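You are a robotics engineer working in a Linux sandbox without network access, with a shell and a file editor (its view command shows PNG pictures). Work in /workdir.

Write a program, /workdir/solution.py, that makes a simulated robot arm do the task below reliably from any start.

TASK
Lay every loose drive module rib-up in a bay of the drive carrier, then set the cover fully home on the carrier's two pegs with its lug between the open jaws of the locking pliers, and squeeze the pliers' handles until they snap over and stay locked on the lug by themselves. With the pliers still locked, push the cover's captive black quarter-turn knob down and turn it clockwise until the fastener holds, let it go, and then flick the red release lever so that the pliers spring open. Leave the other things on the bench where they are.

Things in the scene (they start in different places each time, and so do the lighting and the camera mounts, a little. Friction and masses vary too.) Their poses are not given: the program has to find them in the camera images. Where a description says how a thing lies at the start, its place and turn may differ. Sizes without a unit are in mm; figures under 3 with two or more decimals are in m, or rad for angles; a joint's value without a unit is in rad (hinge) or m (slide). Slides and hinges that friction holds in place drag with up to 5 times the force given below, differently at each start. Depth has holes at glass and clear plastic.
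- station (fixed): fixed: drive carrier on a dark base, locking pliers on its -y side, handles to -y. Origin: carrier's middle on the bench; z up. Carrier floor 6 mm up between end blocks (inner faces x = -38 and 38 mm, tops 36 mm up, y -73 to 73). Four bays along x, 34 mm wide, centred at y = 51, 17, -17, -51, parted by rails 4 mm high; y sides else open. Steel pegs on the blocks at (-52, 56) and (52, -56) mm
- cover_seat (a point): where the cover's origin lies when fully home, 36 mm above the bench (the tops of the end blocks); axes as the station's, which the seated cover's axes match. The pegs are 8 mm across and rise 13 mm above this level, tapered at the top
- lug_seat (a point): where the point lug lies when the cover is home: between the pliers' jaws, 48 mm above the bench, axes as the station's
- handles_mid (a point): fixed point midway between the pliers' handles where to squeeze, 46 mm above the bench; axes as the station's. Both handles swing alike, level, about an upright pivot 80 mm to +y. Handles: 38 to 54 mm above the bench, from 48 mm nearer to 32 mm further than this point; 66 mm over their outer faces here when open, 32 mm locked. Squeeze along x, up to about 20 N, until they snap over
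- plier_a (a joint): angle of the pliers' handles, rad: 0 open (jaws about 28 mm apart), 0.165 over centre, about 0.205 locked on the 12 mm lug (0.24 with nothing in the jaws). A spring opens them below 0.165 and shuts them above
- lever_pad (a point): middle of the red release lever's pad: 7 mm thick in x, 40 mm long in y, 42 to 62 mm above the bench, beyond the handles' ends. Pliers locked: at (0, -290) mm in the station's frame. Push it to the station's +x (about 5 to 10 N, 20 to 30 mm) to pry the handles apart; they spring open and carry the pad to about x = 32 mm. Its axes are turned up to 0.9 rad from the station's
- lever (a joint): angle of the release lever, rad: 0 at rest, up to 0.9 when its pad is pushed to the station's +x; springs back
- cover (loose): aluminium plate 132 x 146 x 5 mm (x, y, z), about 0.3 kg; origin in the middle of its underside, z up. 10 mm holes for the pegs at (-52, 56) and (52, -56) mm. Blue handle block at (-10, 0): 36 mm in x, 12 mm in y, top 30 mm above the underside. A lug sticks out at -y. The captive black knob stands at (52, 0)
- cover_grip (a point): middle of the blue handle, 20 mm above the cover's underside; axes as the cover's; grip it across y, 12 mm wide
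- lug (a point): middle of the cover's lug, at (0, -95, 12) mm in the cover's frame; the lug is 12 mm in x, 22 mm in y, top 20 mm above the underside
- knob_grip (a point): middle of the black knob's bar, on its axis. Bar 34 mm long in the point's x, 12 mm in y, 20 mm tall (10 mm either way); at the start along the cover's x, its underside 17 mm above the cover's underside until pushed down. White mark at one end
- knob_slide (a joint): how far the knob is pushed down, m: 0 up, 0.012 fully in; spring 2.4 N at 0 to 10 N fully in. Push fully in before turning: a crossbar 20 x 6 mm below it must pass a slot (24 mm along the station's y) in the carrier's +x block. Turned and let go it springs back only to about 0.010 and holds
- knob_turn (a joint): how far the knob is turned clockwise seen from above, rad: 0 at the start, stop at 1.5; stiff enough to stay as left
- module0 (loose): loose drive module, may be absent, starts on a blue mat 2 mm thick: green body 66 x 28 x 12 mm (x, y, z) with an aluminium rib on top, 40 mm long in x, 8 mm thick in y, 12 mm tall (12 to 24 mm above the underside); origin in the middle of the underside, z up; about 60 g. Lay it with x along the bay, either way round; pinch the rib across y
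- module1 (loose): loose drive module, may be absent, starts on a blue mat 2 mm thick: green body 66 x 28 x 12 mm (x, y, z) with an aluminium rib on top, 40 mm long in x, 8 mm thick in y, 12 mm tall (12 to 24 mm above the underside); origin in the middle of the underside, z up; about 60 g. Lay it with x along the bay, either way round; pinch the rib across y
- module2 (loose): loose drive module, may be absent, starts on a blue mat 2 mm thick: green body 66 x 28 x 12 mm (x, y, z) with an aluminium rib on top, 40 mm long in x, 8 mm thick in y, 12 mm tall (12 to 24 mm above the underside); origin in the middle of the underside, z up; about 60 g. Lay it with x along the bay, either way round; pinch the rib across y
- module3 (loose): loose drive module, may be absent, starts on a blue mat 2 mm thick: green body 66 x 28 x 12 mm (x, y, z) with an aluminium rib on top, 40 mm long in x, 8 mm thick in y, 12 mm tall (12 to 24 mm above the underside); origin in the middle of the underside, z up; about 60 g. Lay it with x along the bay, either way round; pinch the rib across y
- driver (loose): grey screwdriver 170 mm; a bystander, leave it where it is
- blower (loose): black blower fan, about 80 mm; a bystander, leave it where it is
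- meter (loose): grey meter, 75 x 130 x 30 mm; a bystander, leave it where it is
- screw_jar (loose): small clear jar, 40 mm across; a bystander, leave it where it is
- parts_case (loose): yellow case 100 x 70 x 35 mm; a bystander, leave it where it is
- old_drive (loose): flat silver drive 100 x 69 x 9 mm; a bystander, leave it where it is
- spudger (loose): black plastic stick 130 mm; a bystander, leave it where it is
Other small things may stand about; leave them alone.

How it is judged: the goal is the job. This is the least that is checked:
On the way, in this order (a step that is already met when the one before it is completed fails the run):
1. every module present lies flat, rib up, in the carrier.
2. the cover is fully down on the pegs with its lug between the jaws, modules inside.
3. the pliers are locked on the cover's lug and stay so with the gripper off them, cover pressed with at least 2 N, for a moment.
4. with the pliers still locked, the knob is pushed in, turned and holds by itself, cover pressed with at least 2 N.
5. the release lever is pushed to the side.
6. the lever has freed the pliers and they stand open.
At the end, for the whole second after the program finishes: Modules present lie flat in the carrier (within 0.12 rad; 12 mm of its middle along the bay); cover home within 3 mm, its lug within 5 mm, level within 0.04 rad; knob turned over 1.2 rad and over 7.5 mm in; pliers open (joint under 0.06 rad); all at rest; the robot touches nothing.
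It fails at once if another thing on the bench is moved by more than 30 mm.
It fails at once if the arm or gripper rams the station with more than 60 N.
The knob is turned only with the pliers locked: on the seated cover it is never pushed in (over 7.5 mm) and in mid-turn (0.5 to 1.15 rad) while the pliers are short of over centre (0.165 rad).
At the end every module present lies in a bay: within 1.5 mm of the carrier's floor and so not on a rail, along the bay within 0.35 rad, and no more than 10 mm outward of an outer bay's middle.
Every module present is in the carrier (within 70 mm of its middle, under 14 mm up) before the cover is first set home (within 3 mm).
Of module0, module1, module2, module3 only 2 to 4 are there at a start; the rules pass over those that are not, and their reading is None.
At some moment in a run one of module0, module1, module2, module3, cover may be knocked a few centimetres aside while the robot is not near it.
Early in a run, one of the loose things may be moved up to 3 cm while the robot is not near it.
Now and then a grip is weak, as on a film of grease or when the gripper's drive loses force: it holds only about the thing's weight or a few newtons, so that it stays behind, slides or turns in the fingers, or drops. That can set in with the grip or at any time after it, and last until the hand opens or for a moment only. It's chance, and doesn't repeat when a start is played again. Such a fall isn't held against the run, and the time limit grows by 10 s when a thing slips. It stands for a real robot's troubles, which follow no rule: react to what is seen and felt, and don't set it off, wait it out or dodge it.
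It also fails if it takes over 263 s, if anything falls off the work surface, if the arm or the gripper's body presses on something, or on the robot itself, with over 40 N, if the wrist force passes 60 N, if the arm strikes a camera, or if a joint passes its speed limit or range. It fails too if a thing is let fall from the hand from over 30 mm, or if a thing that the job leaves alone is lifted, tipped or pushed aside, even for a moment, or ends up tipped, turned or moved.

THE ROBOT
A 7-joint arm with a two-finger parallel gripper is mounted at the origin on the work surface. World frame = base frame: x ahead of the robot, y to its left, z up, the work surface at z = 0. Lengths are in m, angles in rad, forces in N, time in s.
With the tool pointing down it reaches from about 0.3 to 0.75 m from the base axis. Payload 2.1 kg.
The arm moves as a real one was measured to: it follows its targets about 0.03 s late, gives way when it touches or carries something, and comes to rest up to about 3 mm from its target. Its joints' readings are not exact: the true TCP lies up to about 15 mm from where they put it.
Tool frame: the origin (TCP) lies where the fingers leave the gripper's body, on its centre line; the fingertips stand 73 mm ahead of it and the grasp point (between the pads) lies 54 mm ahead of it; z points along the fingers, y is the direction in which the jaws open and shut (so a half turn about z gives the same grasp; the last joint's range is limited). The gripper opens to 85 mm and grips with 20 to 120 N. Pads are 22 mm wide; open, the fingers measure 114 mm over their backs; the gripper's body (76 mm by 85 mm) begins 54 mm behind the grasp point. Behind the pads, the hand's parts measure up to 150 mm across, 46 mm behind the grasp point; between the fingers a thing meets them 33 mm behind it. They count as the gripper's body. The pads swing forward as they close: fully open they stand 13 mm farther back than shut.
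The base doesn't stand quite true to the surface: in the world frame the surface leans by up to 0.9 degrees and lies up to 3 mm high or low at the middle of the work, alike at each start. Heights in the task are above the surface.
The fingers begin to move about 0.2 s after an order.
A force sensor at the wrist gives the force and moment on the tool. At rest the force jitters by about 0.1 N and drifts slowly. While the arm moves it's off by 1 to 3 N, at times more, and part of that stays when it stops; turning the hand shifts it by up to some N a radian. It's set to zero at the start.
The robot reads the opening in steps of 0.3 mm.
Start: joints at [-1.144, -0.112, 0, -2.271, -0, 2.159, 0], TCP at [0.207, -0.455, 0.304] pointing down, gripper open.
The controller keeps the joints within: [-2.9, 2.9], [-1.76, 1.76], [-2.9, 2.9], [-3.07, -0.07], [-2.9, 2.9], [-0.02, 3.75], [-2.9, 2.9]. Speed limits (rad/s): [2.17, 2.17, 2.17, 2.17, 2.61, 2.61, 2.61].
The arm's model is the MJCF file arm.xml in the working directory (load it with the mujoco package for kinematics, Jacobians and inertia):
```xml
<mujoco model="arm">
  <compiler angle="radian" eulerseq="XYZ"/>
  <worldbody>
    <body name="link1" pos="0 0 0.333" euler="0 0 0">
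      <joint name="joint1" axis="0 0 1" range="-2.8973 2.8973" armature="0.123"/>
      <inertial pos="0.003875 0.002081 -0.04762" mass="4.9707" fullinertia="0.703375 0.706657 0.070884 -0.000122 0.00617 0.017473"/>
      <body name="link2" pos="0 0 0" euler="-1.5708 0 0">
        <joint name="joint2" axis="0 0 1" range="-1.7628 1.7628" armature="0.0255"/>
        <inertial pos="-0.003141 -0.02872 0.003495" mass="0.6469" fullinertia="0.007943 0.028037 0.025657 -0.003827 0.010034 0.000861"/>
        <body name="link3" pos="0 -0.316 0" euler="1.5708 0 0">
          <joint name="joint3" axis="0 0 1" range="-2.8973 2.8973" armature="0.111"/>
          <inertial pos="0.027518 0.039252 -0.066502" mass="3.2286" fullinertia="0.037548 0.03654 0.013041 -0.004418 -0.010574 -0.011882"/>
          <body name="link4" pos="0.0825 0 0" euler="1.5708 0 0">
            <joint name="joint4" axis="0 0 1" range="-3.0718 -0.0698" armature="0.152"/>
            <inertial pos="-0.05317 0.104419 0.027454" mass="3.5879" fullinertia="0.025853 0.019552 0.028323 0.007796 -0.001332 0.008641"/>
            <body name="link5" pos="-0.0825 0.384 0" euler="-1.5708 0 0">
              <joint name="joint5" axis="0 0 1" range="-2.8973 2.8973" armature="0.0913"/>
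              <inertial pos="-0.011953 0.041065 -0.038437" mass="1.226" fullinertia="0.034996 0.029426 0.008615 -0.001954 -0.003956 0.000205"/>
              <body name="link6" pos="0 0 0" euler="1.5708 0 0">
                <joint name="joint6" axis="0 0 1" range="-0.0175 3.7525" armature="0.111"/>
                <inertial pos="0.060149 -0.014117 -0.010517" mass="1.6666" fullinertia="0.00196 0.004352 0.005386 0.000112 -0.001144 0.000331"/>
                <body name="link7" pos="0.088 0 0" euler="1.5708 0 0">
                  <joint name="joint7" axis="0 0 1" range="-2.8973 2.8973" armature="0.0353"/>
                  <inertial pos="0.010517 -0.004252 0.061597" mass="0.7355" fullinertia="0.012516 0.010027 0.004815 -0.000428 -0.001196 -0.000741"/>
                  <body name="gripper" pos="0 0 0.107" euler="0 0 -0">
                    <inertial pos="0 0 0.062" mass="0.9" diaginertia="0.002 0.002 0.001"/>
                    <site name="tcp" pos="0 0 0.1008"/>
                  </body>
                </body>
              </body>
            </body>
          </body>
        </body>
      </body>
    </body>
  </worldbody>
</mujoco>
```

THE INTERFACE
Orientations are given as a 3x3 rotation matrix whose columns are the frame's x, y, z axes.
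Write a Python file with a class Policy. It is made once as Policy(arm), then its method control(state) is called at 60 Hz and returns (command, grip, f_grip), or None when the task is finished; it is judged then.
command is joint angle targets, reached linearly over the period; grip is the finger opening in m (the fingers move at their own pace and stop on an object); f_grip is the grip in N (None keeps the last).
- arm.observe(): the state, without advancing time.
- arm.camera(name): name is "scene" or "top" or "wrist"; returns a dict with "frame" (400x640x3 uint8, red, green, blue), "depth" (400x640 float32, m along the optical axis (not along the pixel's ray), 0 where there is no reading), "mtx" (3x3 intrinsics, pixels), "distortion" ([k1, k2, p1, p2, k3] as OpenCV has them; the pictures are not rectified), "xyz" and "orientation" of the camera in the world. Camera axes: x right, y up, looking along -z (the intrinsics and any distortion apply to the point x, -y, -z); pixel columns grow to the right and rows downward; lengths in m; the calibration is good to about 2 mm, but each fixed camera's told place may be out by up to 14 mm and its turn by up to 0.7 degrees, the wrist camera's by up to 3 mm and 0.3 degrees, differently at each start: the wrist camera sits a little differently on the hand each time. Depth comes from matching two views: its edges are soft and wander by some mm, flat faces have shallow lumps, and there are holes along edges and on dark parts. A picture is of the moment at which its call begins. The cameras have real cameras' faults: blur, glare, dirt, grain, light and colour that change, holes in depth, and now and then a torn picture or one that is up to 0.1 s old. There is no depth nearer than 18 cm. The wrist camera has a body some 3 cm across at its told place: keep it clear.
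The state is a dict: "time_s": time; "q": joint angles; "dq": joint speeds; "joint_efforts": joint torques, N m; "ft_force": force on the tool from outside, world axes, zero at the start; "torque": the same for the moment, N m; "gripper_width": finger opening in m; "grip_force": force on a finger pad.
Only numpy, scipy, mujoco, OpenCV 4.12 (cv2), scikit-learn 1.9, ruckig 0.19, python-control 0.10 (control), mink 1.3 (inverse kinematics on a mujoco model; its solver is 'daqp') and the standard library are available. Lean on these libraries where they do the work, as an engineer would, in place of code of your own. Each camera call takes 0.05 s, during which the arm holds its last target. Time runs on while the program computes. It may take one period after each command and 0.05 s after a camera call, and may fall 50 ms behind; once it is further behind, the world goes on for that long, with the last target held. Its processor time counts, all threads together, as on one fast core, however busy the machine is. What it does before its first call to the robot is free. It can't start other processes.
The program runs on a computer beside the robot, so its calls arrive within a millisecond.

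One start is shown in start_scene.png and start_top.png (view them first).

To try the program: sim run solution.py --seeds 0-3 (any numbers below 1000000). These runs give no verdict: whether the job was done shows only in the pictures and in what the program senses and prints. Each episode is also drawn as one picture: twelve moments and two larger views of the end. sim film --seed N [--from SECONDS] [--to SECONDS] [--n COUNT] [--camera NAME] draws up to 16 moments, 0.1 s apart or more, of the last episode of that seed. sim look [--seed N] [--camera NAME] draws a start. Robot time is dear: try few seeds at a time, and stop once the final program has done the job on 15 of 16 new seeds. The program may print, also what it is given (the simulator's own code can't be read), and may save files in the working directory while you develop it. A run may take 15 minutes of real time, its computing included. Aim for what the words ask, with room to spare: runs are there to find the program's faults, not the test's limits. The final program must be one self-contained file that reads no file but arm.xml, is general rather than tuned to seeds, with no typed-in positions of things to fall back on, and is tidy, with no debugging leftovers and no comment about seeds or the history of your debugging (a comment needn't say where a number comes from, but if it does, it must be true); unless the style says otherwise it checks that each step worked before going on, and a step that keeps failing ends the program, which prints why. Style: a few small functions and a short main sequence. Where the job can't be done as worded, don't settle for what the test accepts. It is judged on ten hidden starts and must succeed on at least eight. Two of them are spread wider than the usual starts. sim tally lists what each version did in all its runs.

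View /workdir/start_scene.png

View /workdir/start_top.png

```bash
cd /workdir; ls -la; sim --help; sim run --help; sim look --help; sim film --help; nproc; free -g; python -V
```

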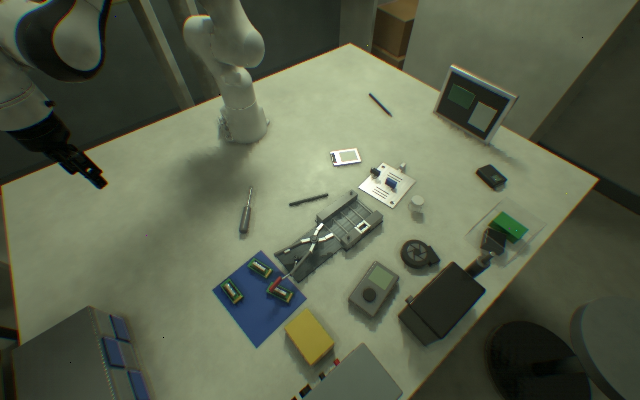

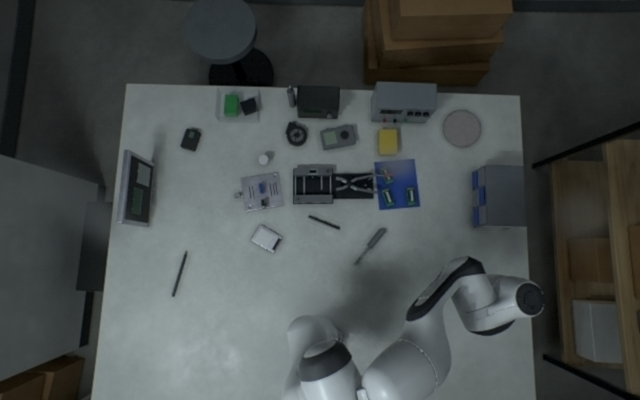

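```text
total 572
drwxr-xr-x  3 agent agent   4096 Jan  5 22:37 .
drwxr-xr-x 23 root  root    4096 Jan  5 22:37 ..
-rw-r--r--  1 agent agent   2533 Jan  1  1970 arm.xml
drwxr-xr-x  2 agent agent   4096 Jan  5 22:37 pics
-rw-r--r--  1 agent agent 313605 Jan  1  1970 start_scene.png
-rw-r--r--  1 agent agent 251327 Jan  1  1970 start_top.png
usage: sim [-h] {run,look,film,tally} ...

positional arguments:
  {run,look,film,tally}

options:
  -h, --help            show this help message and exit
usage: sim run [-h] [--seeds SEEDS] [--film] program

positional arguments:
  program

options:
  -h, --help     show this help message and exit
  --seeds SEEDS
  --film
usage: sim look [-h] [--seed SEED] [--camera CAMERA]

options:
  -h, --help       show this help message and exit
  --seed SEED
  --camera CAMERA
usage: sim film [-h] [--seed SEED] [--from START] [--to STOP] [--n N]
                [--camera CAMERA]

options:
  -h, --help       show this help message and exit
  --seed SEED
  --from START
  --to STOP
  --n N
  --camera CAMERA
4
               total        used        free      shared  buff/cache   available
Mem:               7           0           6           0           0           7
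Swap:              0           0           0
Python 3.13.15
```

```bash
cd /workdir; for s in 1 2 3 4 5 6; do sim look --seed $s --camera top; done; sim look --seed 0 --camera wrist; ls pics; sim tally
```

```text
picture: /workdir/pics/look_1.png
picture: /workdir/pics/look_2.png
picture: /workdir/pics/look_3.png
picture: /workdir/pics/look_4.png
picture: /workdir/pics/look_5.png
picture: /workdir/pics/look_6.png
picture: /workdir/pics/look_7.png
look_1.png
look_2.png
look_3.png
look_4.png
look_5.png
look_6.png
look_7.png
no runs yet
```

```bash
cd /workdir; python -c "
import cv2,numpy as np
a=[cv2.imread(f'pics/look_{i}.png') for i in range(1,7)]
print(a[0].shape)
a=[cv2.resize(x[70:330,130:510],None,fx=2,fy=2,interpolation=cv2.INTER_CUBIC) for x in a]
cv2.imwrite('m.png',np.vstack([np.hstack(a[i:i+2]) for i in (0,2,4)]))"
```

View /workdir/m.png

View /workdir/pics/look_7.png

```text
(400, 640, 3)
```

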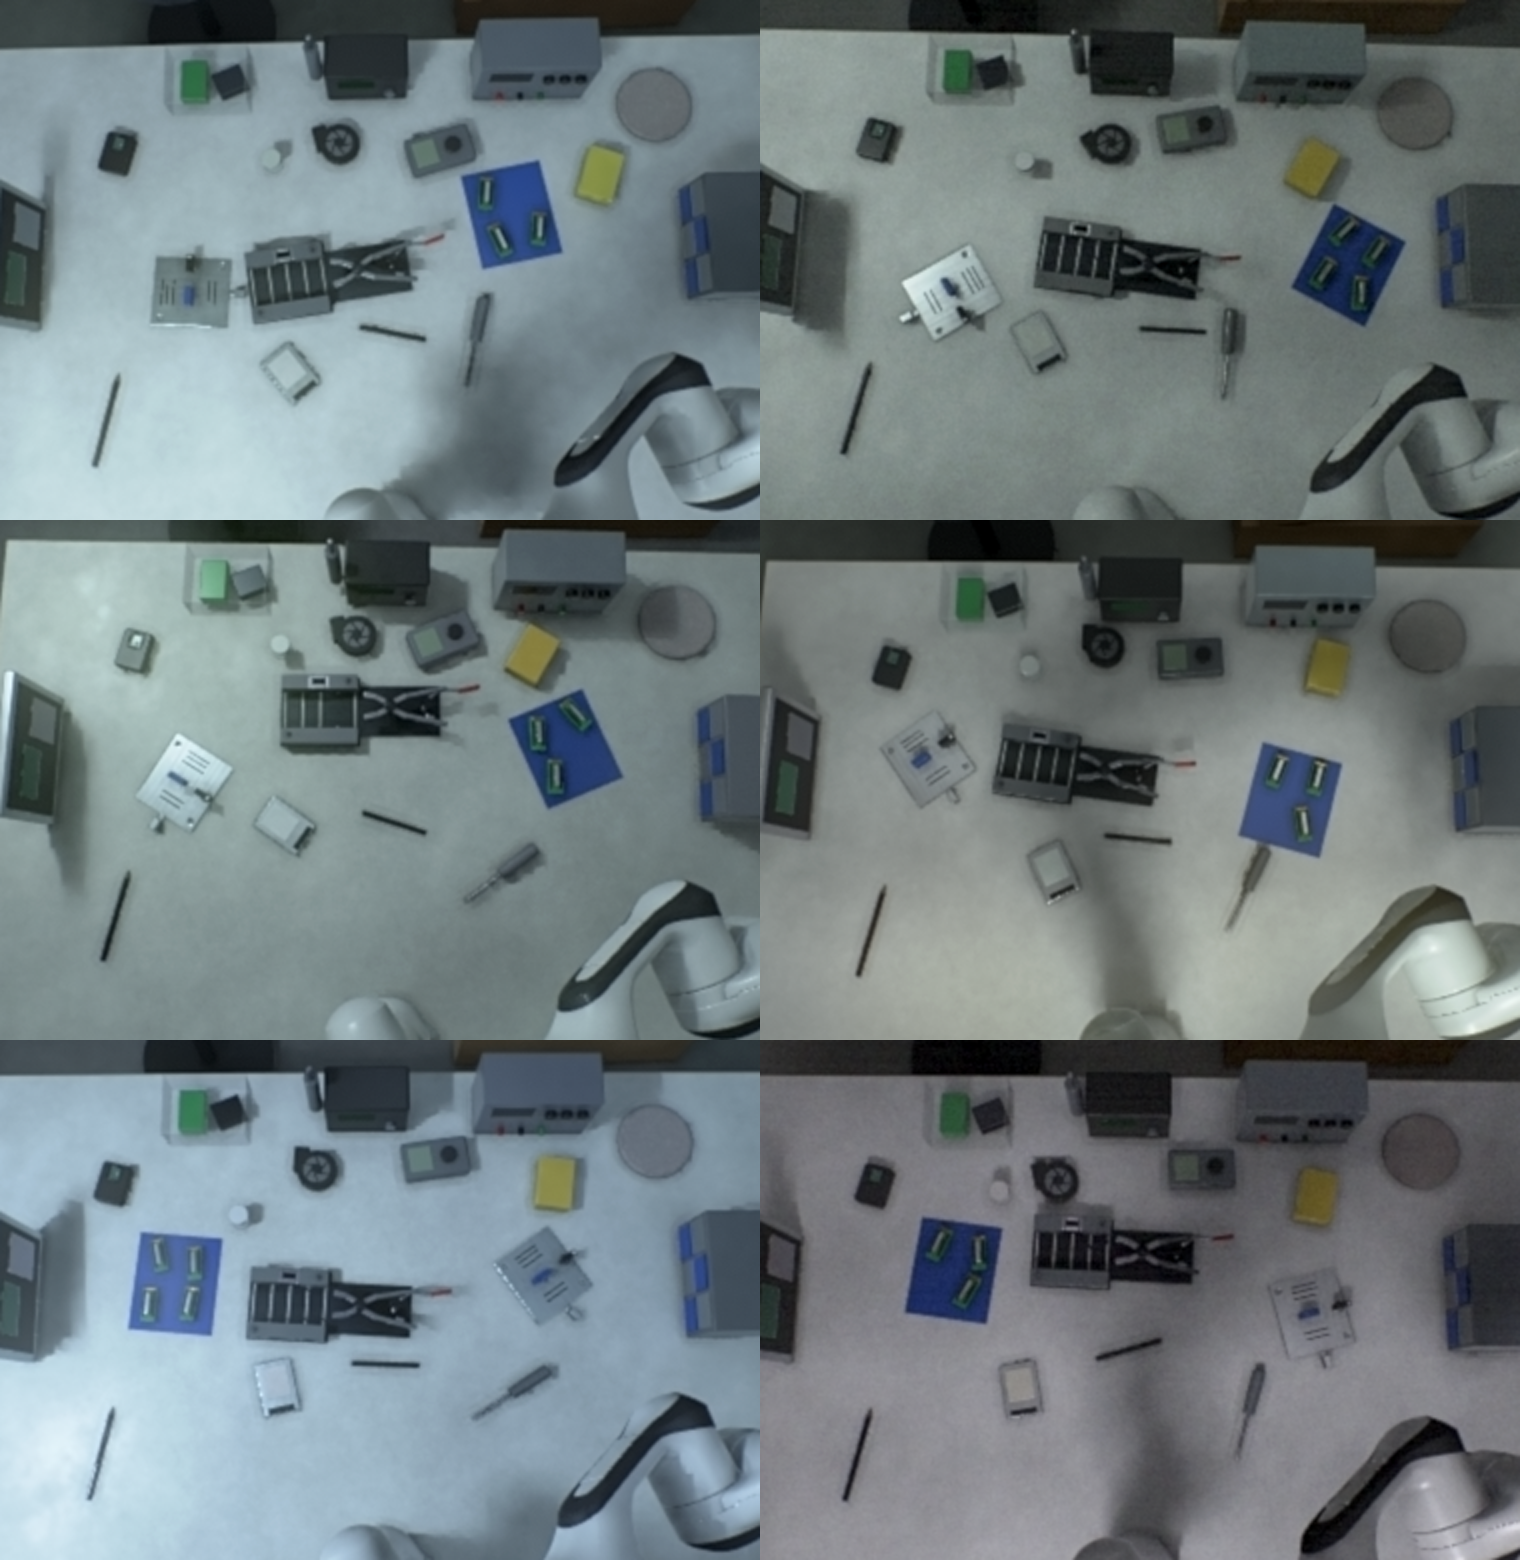

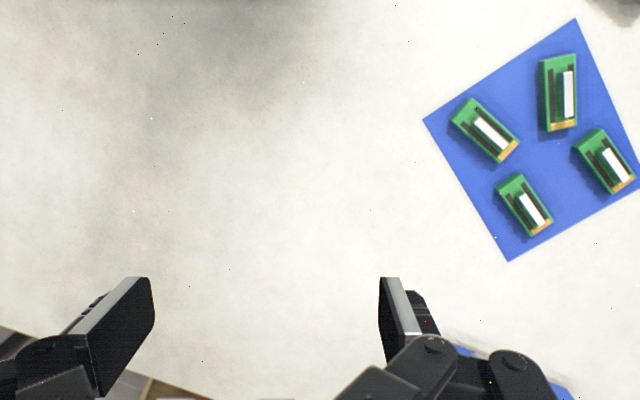

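```bash
cd /workdir; mkdir -p data; cat > p0.py <<'E'
import numpy as np, pickle, time
class Policy:
    def __init__(s, arm):
        d={n:arm.camera(n) for n in ('scene','top','wrist')}
        d['top2']=arm.camera('top')
        d['state']=arm.observe()
        np.set_printoptions(precision=4,suppress=True)
        for n in ('scene','top','wrist'):
            print(n,{k:v for k,v in d[n].items() if k not in('frame','depth')})
        print(d['state'])
        pickle.dump(d,open('data/start.pkl','wb'))
    def control(s,st): return None
E
sim run p0.py --seeds 0; ls data pics
```

```text
seed 0: ran (1.5 s)
  peaks (forces smoothed over 0.04 s; joint_speed as a share of its limit): {'wrist_N': 0.06, 'joint_speed': 0.0}
  printed:
    scene {'mtx': array([[273.2963,   0.    , 319.5   ],
           [  0.    , 273.2963, 199.5   ],
           [  0.    ,   0.    ,   1.    ]]), 'distortion': array([-0.0058,  0.0002,  0.    ,  0.    ,  0.    ]), 'xyz': array([ 0.8438, -0.297 ,  0.7399]), 'orientation': array([[ 0.6275, -0.6395,  0.4441],
           [ 0.7785,  0.5086, -0.3677],
           [ 0.0093,  0.5765,  0.8171]])}
    top {'mtx': array([[366.2667,   0.    , 319.5   ],
           [  0.    , 366.2667, 199.5   ],
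           [  0.    ,   0.    ,   1.    ]]), 'distortion': array([-0.05,  0.06,  0.  ,  0.  ,  0.  ]), 'xyz': array([ 0.2972, -0.0162,  1.3727]), 'orientation': array([[-0.013 ,  0.9889, -0.1478],
           [-0.9999, -0.0144, -0.0083],
           [-0.0103,  0.1477,  0.989 ]])}
    wrist {'mtx': array([[386.78,   0.  , 323.41],
           [  0.  , 386.3 , 203.35],
           [  0.  ,   0.  ,   1.  ]]), 'distortion': array([-0.0549,  0.065 ,  0.0004,  0.0004, -0.0209]), 'xyz': array([ 0.1968, -0.3763,  0.3733]), 'orientation': array([[ 0.9106, -0.3949, -0.122 ],
           [ 0.4133,  0.8707,  0.2665],
           [ 0.001 , -0.2931,  0.9561]])}
    {'time_s': 0.2, 'q': array([-1.144 , -0.1122,  0.    , -2.2727, -0.    ,  2.1587,  0.    ]), 'dq': array([-0.0001,  0.0005, -0.0002,  0.0012, -0.0002,  0.0006,  0.0003]), 'joint_efforts': array([ -0.0194, -26.2462,  -0.1394,  23.4914,   0.5882,   2.8969,
            -0.058 ]), 'ft_force': array([-0.1314,  0.0433, -0.0394]), 'torque': array([0.0004, 0.0024, 0.0089]), 'grip_force': 0.0, 'gripper_width': 0.085466}
1 run
data:
start.pkl

pics:
look_1.png
look_2.png
look_3.png
look_4.png
look_5.png
look_6.png
look_7.png
```

```bash
cd /workdir; cat > a0.py <<'E'
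import pickle,numpy as np,mujoco,cv2
np.set_printoptions(precision=4,suppress=True)
d=pickle.load(open('data/start.pkl','rb'))
m=mujoco.MjModel.from_xml_path('arm.xml');D=mujoco.MjData(m);D.qpos[:]=d['state']['q'];mujoco.mj_kinematics(m,D)
p=D.site_xpos[0];R=D.site_xmat[0].reshape(3,3);print(p,R)
w=d['wrist'];print(R.T@(w['xyz']-p),R.T@w['orientation'])
def cloud(c):
    uv=np.mgrid[:400,:640][::-1].reshape(2,-1).T.astype(np.float32)
    n=cv2.undistortPoints(uv[:,None],c['mtx'],c['distortion']).reshape(400,640,2)
    r=np.dstack([n[...,0],-n[...,1],-np.ones((400,640))])
    return (r*c['depth'][...,None])@c['orientation'].T+c['xyz']
rows=[]
for n in('scene','top','wrist'):
    P=cloud(d[n]);z=cv2.applyColorMap(np.clip((P[...,2]+.02)/.08*255,0,255).astype(np.uint8),cv2.COLORMAP_TURBO);z[d[n]['depth']==0]=0
    rows.append(np.hstack([d[n]['frame'][...,::-1],z]))
cv2.imwrite('m.png',np.vstack(rows))
E
python a0.py
```

View /workdir/m.png

```text
[ 0.2067 -0.4545  0.3033] [[ 0.414  -0.9103 -0.0008]
 [-0.9103 -0.414   0.0016]
 [-0.0018  0.     -1.    ]]
[-0.0753 -0.0234 -0.0698] [[ 0.0007 -0.9556 -0.2948]
 [-1.     -0.001   0.0008]
 [-0.001   0.2948 -0.9556]]
```

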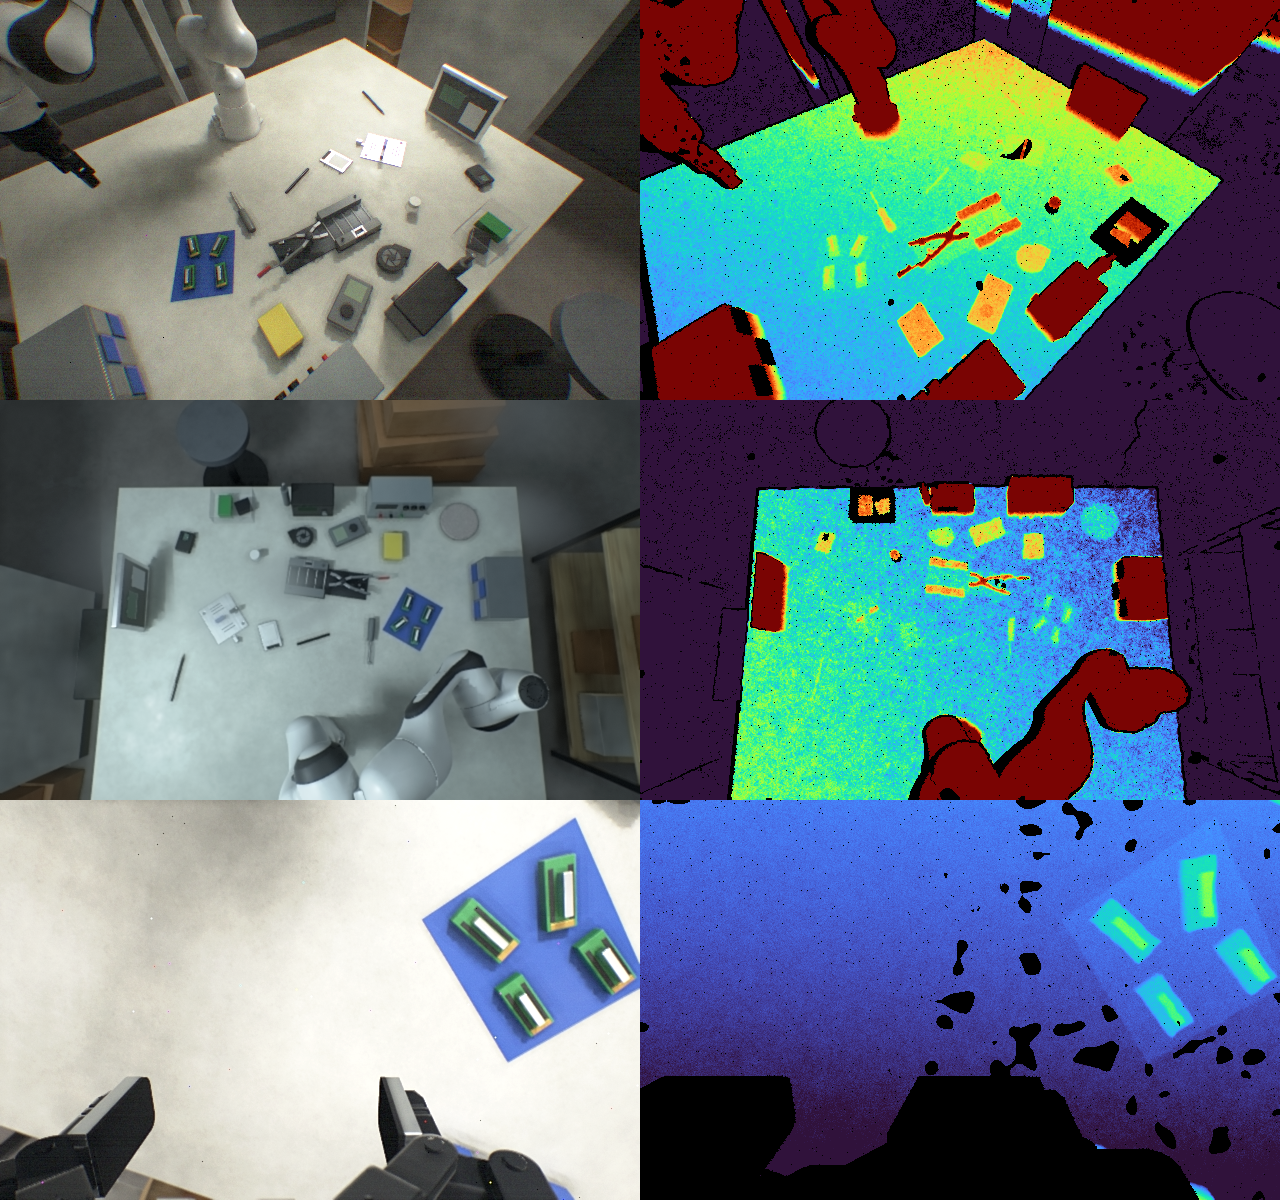

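```bash
cd /workdir; cat >> a0.py <<'E'
P=cloud(d['top'])
for u,v in((307,577),(224,617),(413,618),(355,582)):print(np.median(P[v-2:v+3,u-2:u+3].reshape(-1,3),0))
E
python a0.py | tail -4
cat > p1.py <<'E'
import numpy as np, pickle, mink, mujoco, time
DT=1/60
def down(y):
    c,s=np.cos(y),np.sin(y);return np.array([[c,s,0],[s,-c,0],[0,0,-1.]])
class Policy:
    def __init__(s, arm):
        s.m=mujoco.MjModel.from_xml_path('arm.xml');s.cfg=mink.Configuration(s.m);s.meas=mink.Configuration(s.m)
        s.task=mink.FrameTask('tcp','site',1.,.3);s.post=mink.PostureTask(s.m,[0,0,2e-3,0,0,0,0],gain=.05)
        s.lim=[mink.ConfigurationLimit(s.m,min_distance_from_limits=.1)]
        s.arm=arm;s.st=arm.observe();s.cfg.update(s.st['q']);s.post.set_target(s.st['q'])
        s.goal=s.pose();s.grip=.085;s.log=[];s.shots=[];s.g=s.main()
    def pose(s):
        s.meas.update(s.st['q']);T=s.meas.get_transform_frame_to_world('tcp','site').as_matrix()
        return np.r_[T[:3,3],np.arctan2(T[1,0],T[0,0])]
    def move(s,g):
        g=np.array(g);a=s.goal.copy();T=max(np.linalg.norm((g-a)[:3])/.25,abs(g-a)[3]/1.,.5)+.3;n=int(T/DT)
        for i in range(1,n+1):
            u=i/n;s.goal=a+(g-a)*u**3*(10-15*u+6*u*u);yield
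        for i in range(40):yield
        print(g,((s.pose()-g)*1000).round(1),s.st['ft_force'].round(1))
    def shot(s):
        c=s.arm.camera('wrist');c['q']=s.st['q'];c['goal']=s.goal;c['w']=s.st['gripper_width'];s.shots.append(c)
    def main(s):
        for g in [(.42,-.25,.38,0),(.42,0,.38,0),(.42,.25,.38,0),(.37,.35,.17,0),(.37,.35,.17,-1.5),(.53,.03,.18,-1.5),(.53,.03,.18,0),(.53,.03,.18,1.5),(.53,.03,.25,0),(.52,-.13,.2,0),(.52,-.13,.2,1.4),(.4,-.35,.16,0)]:
            yield from s.move(g);s.shot()
        for w in (.04,.012,0):
            s.grip=w
            for i in range(60):yield
            s.shot()
        pickle.dump((s.shots,s.log),open('data/p1.pkl','wb'))
    def control(s,st):
        s.st=st
        try:next(s.g)
        except StopIteration:return None
        s.task.set_target(mink.SE3.from_rotation_and_translation(mink.SO3.from_matrix(down(s.goal[3])),s.goal[:3]))
        for i in range(2):s.cfg.integrate_inplace(mink.solve_ik(s.cfg,[s.task,s.post],DT,'daqp',1e-8,limits=s.lim),DT)
        s.log.append(np.r_[st['time_s'],s.goal,s.pose(),st['ft_force'],st['gripper_width'],s.cfg.q,st['q']])
        return s.cfg.q.copy(),s.grip,40
E
```

```text
[nan nan nan]
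[nan nan nan]
[nan nan nan]
[nan nan nan]
numpy/_core/fromnumeric.py:3860: RuntimeWarning: Mean of empty slice.
  return _methods._mean(a, axis=axis, dtype=dtype,
numpy/_core/_methods.py:136: RuntimeWarning: invalid value encountered in divide
  ret = um.true_divide(
```

```bash
cd /workdir; sed -i 's/((307,577),(224,617),(413,618),(355,582))/((307,177),(224,217),(413,218),(355,182))/' a0.py; python a0.py | tail -4; ls
```

```text
[0.5885 0.0417 0.0072]
[0.4376 0.3526 0.0179]
[ 0.4273 -0.3569 -0.0049]
[ 0.2972 -0.0162  1.3727]
a0.py
arm.xml
data
m.png
p0.py
p1.py
pics
start_scene.png
start_top.png
```

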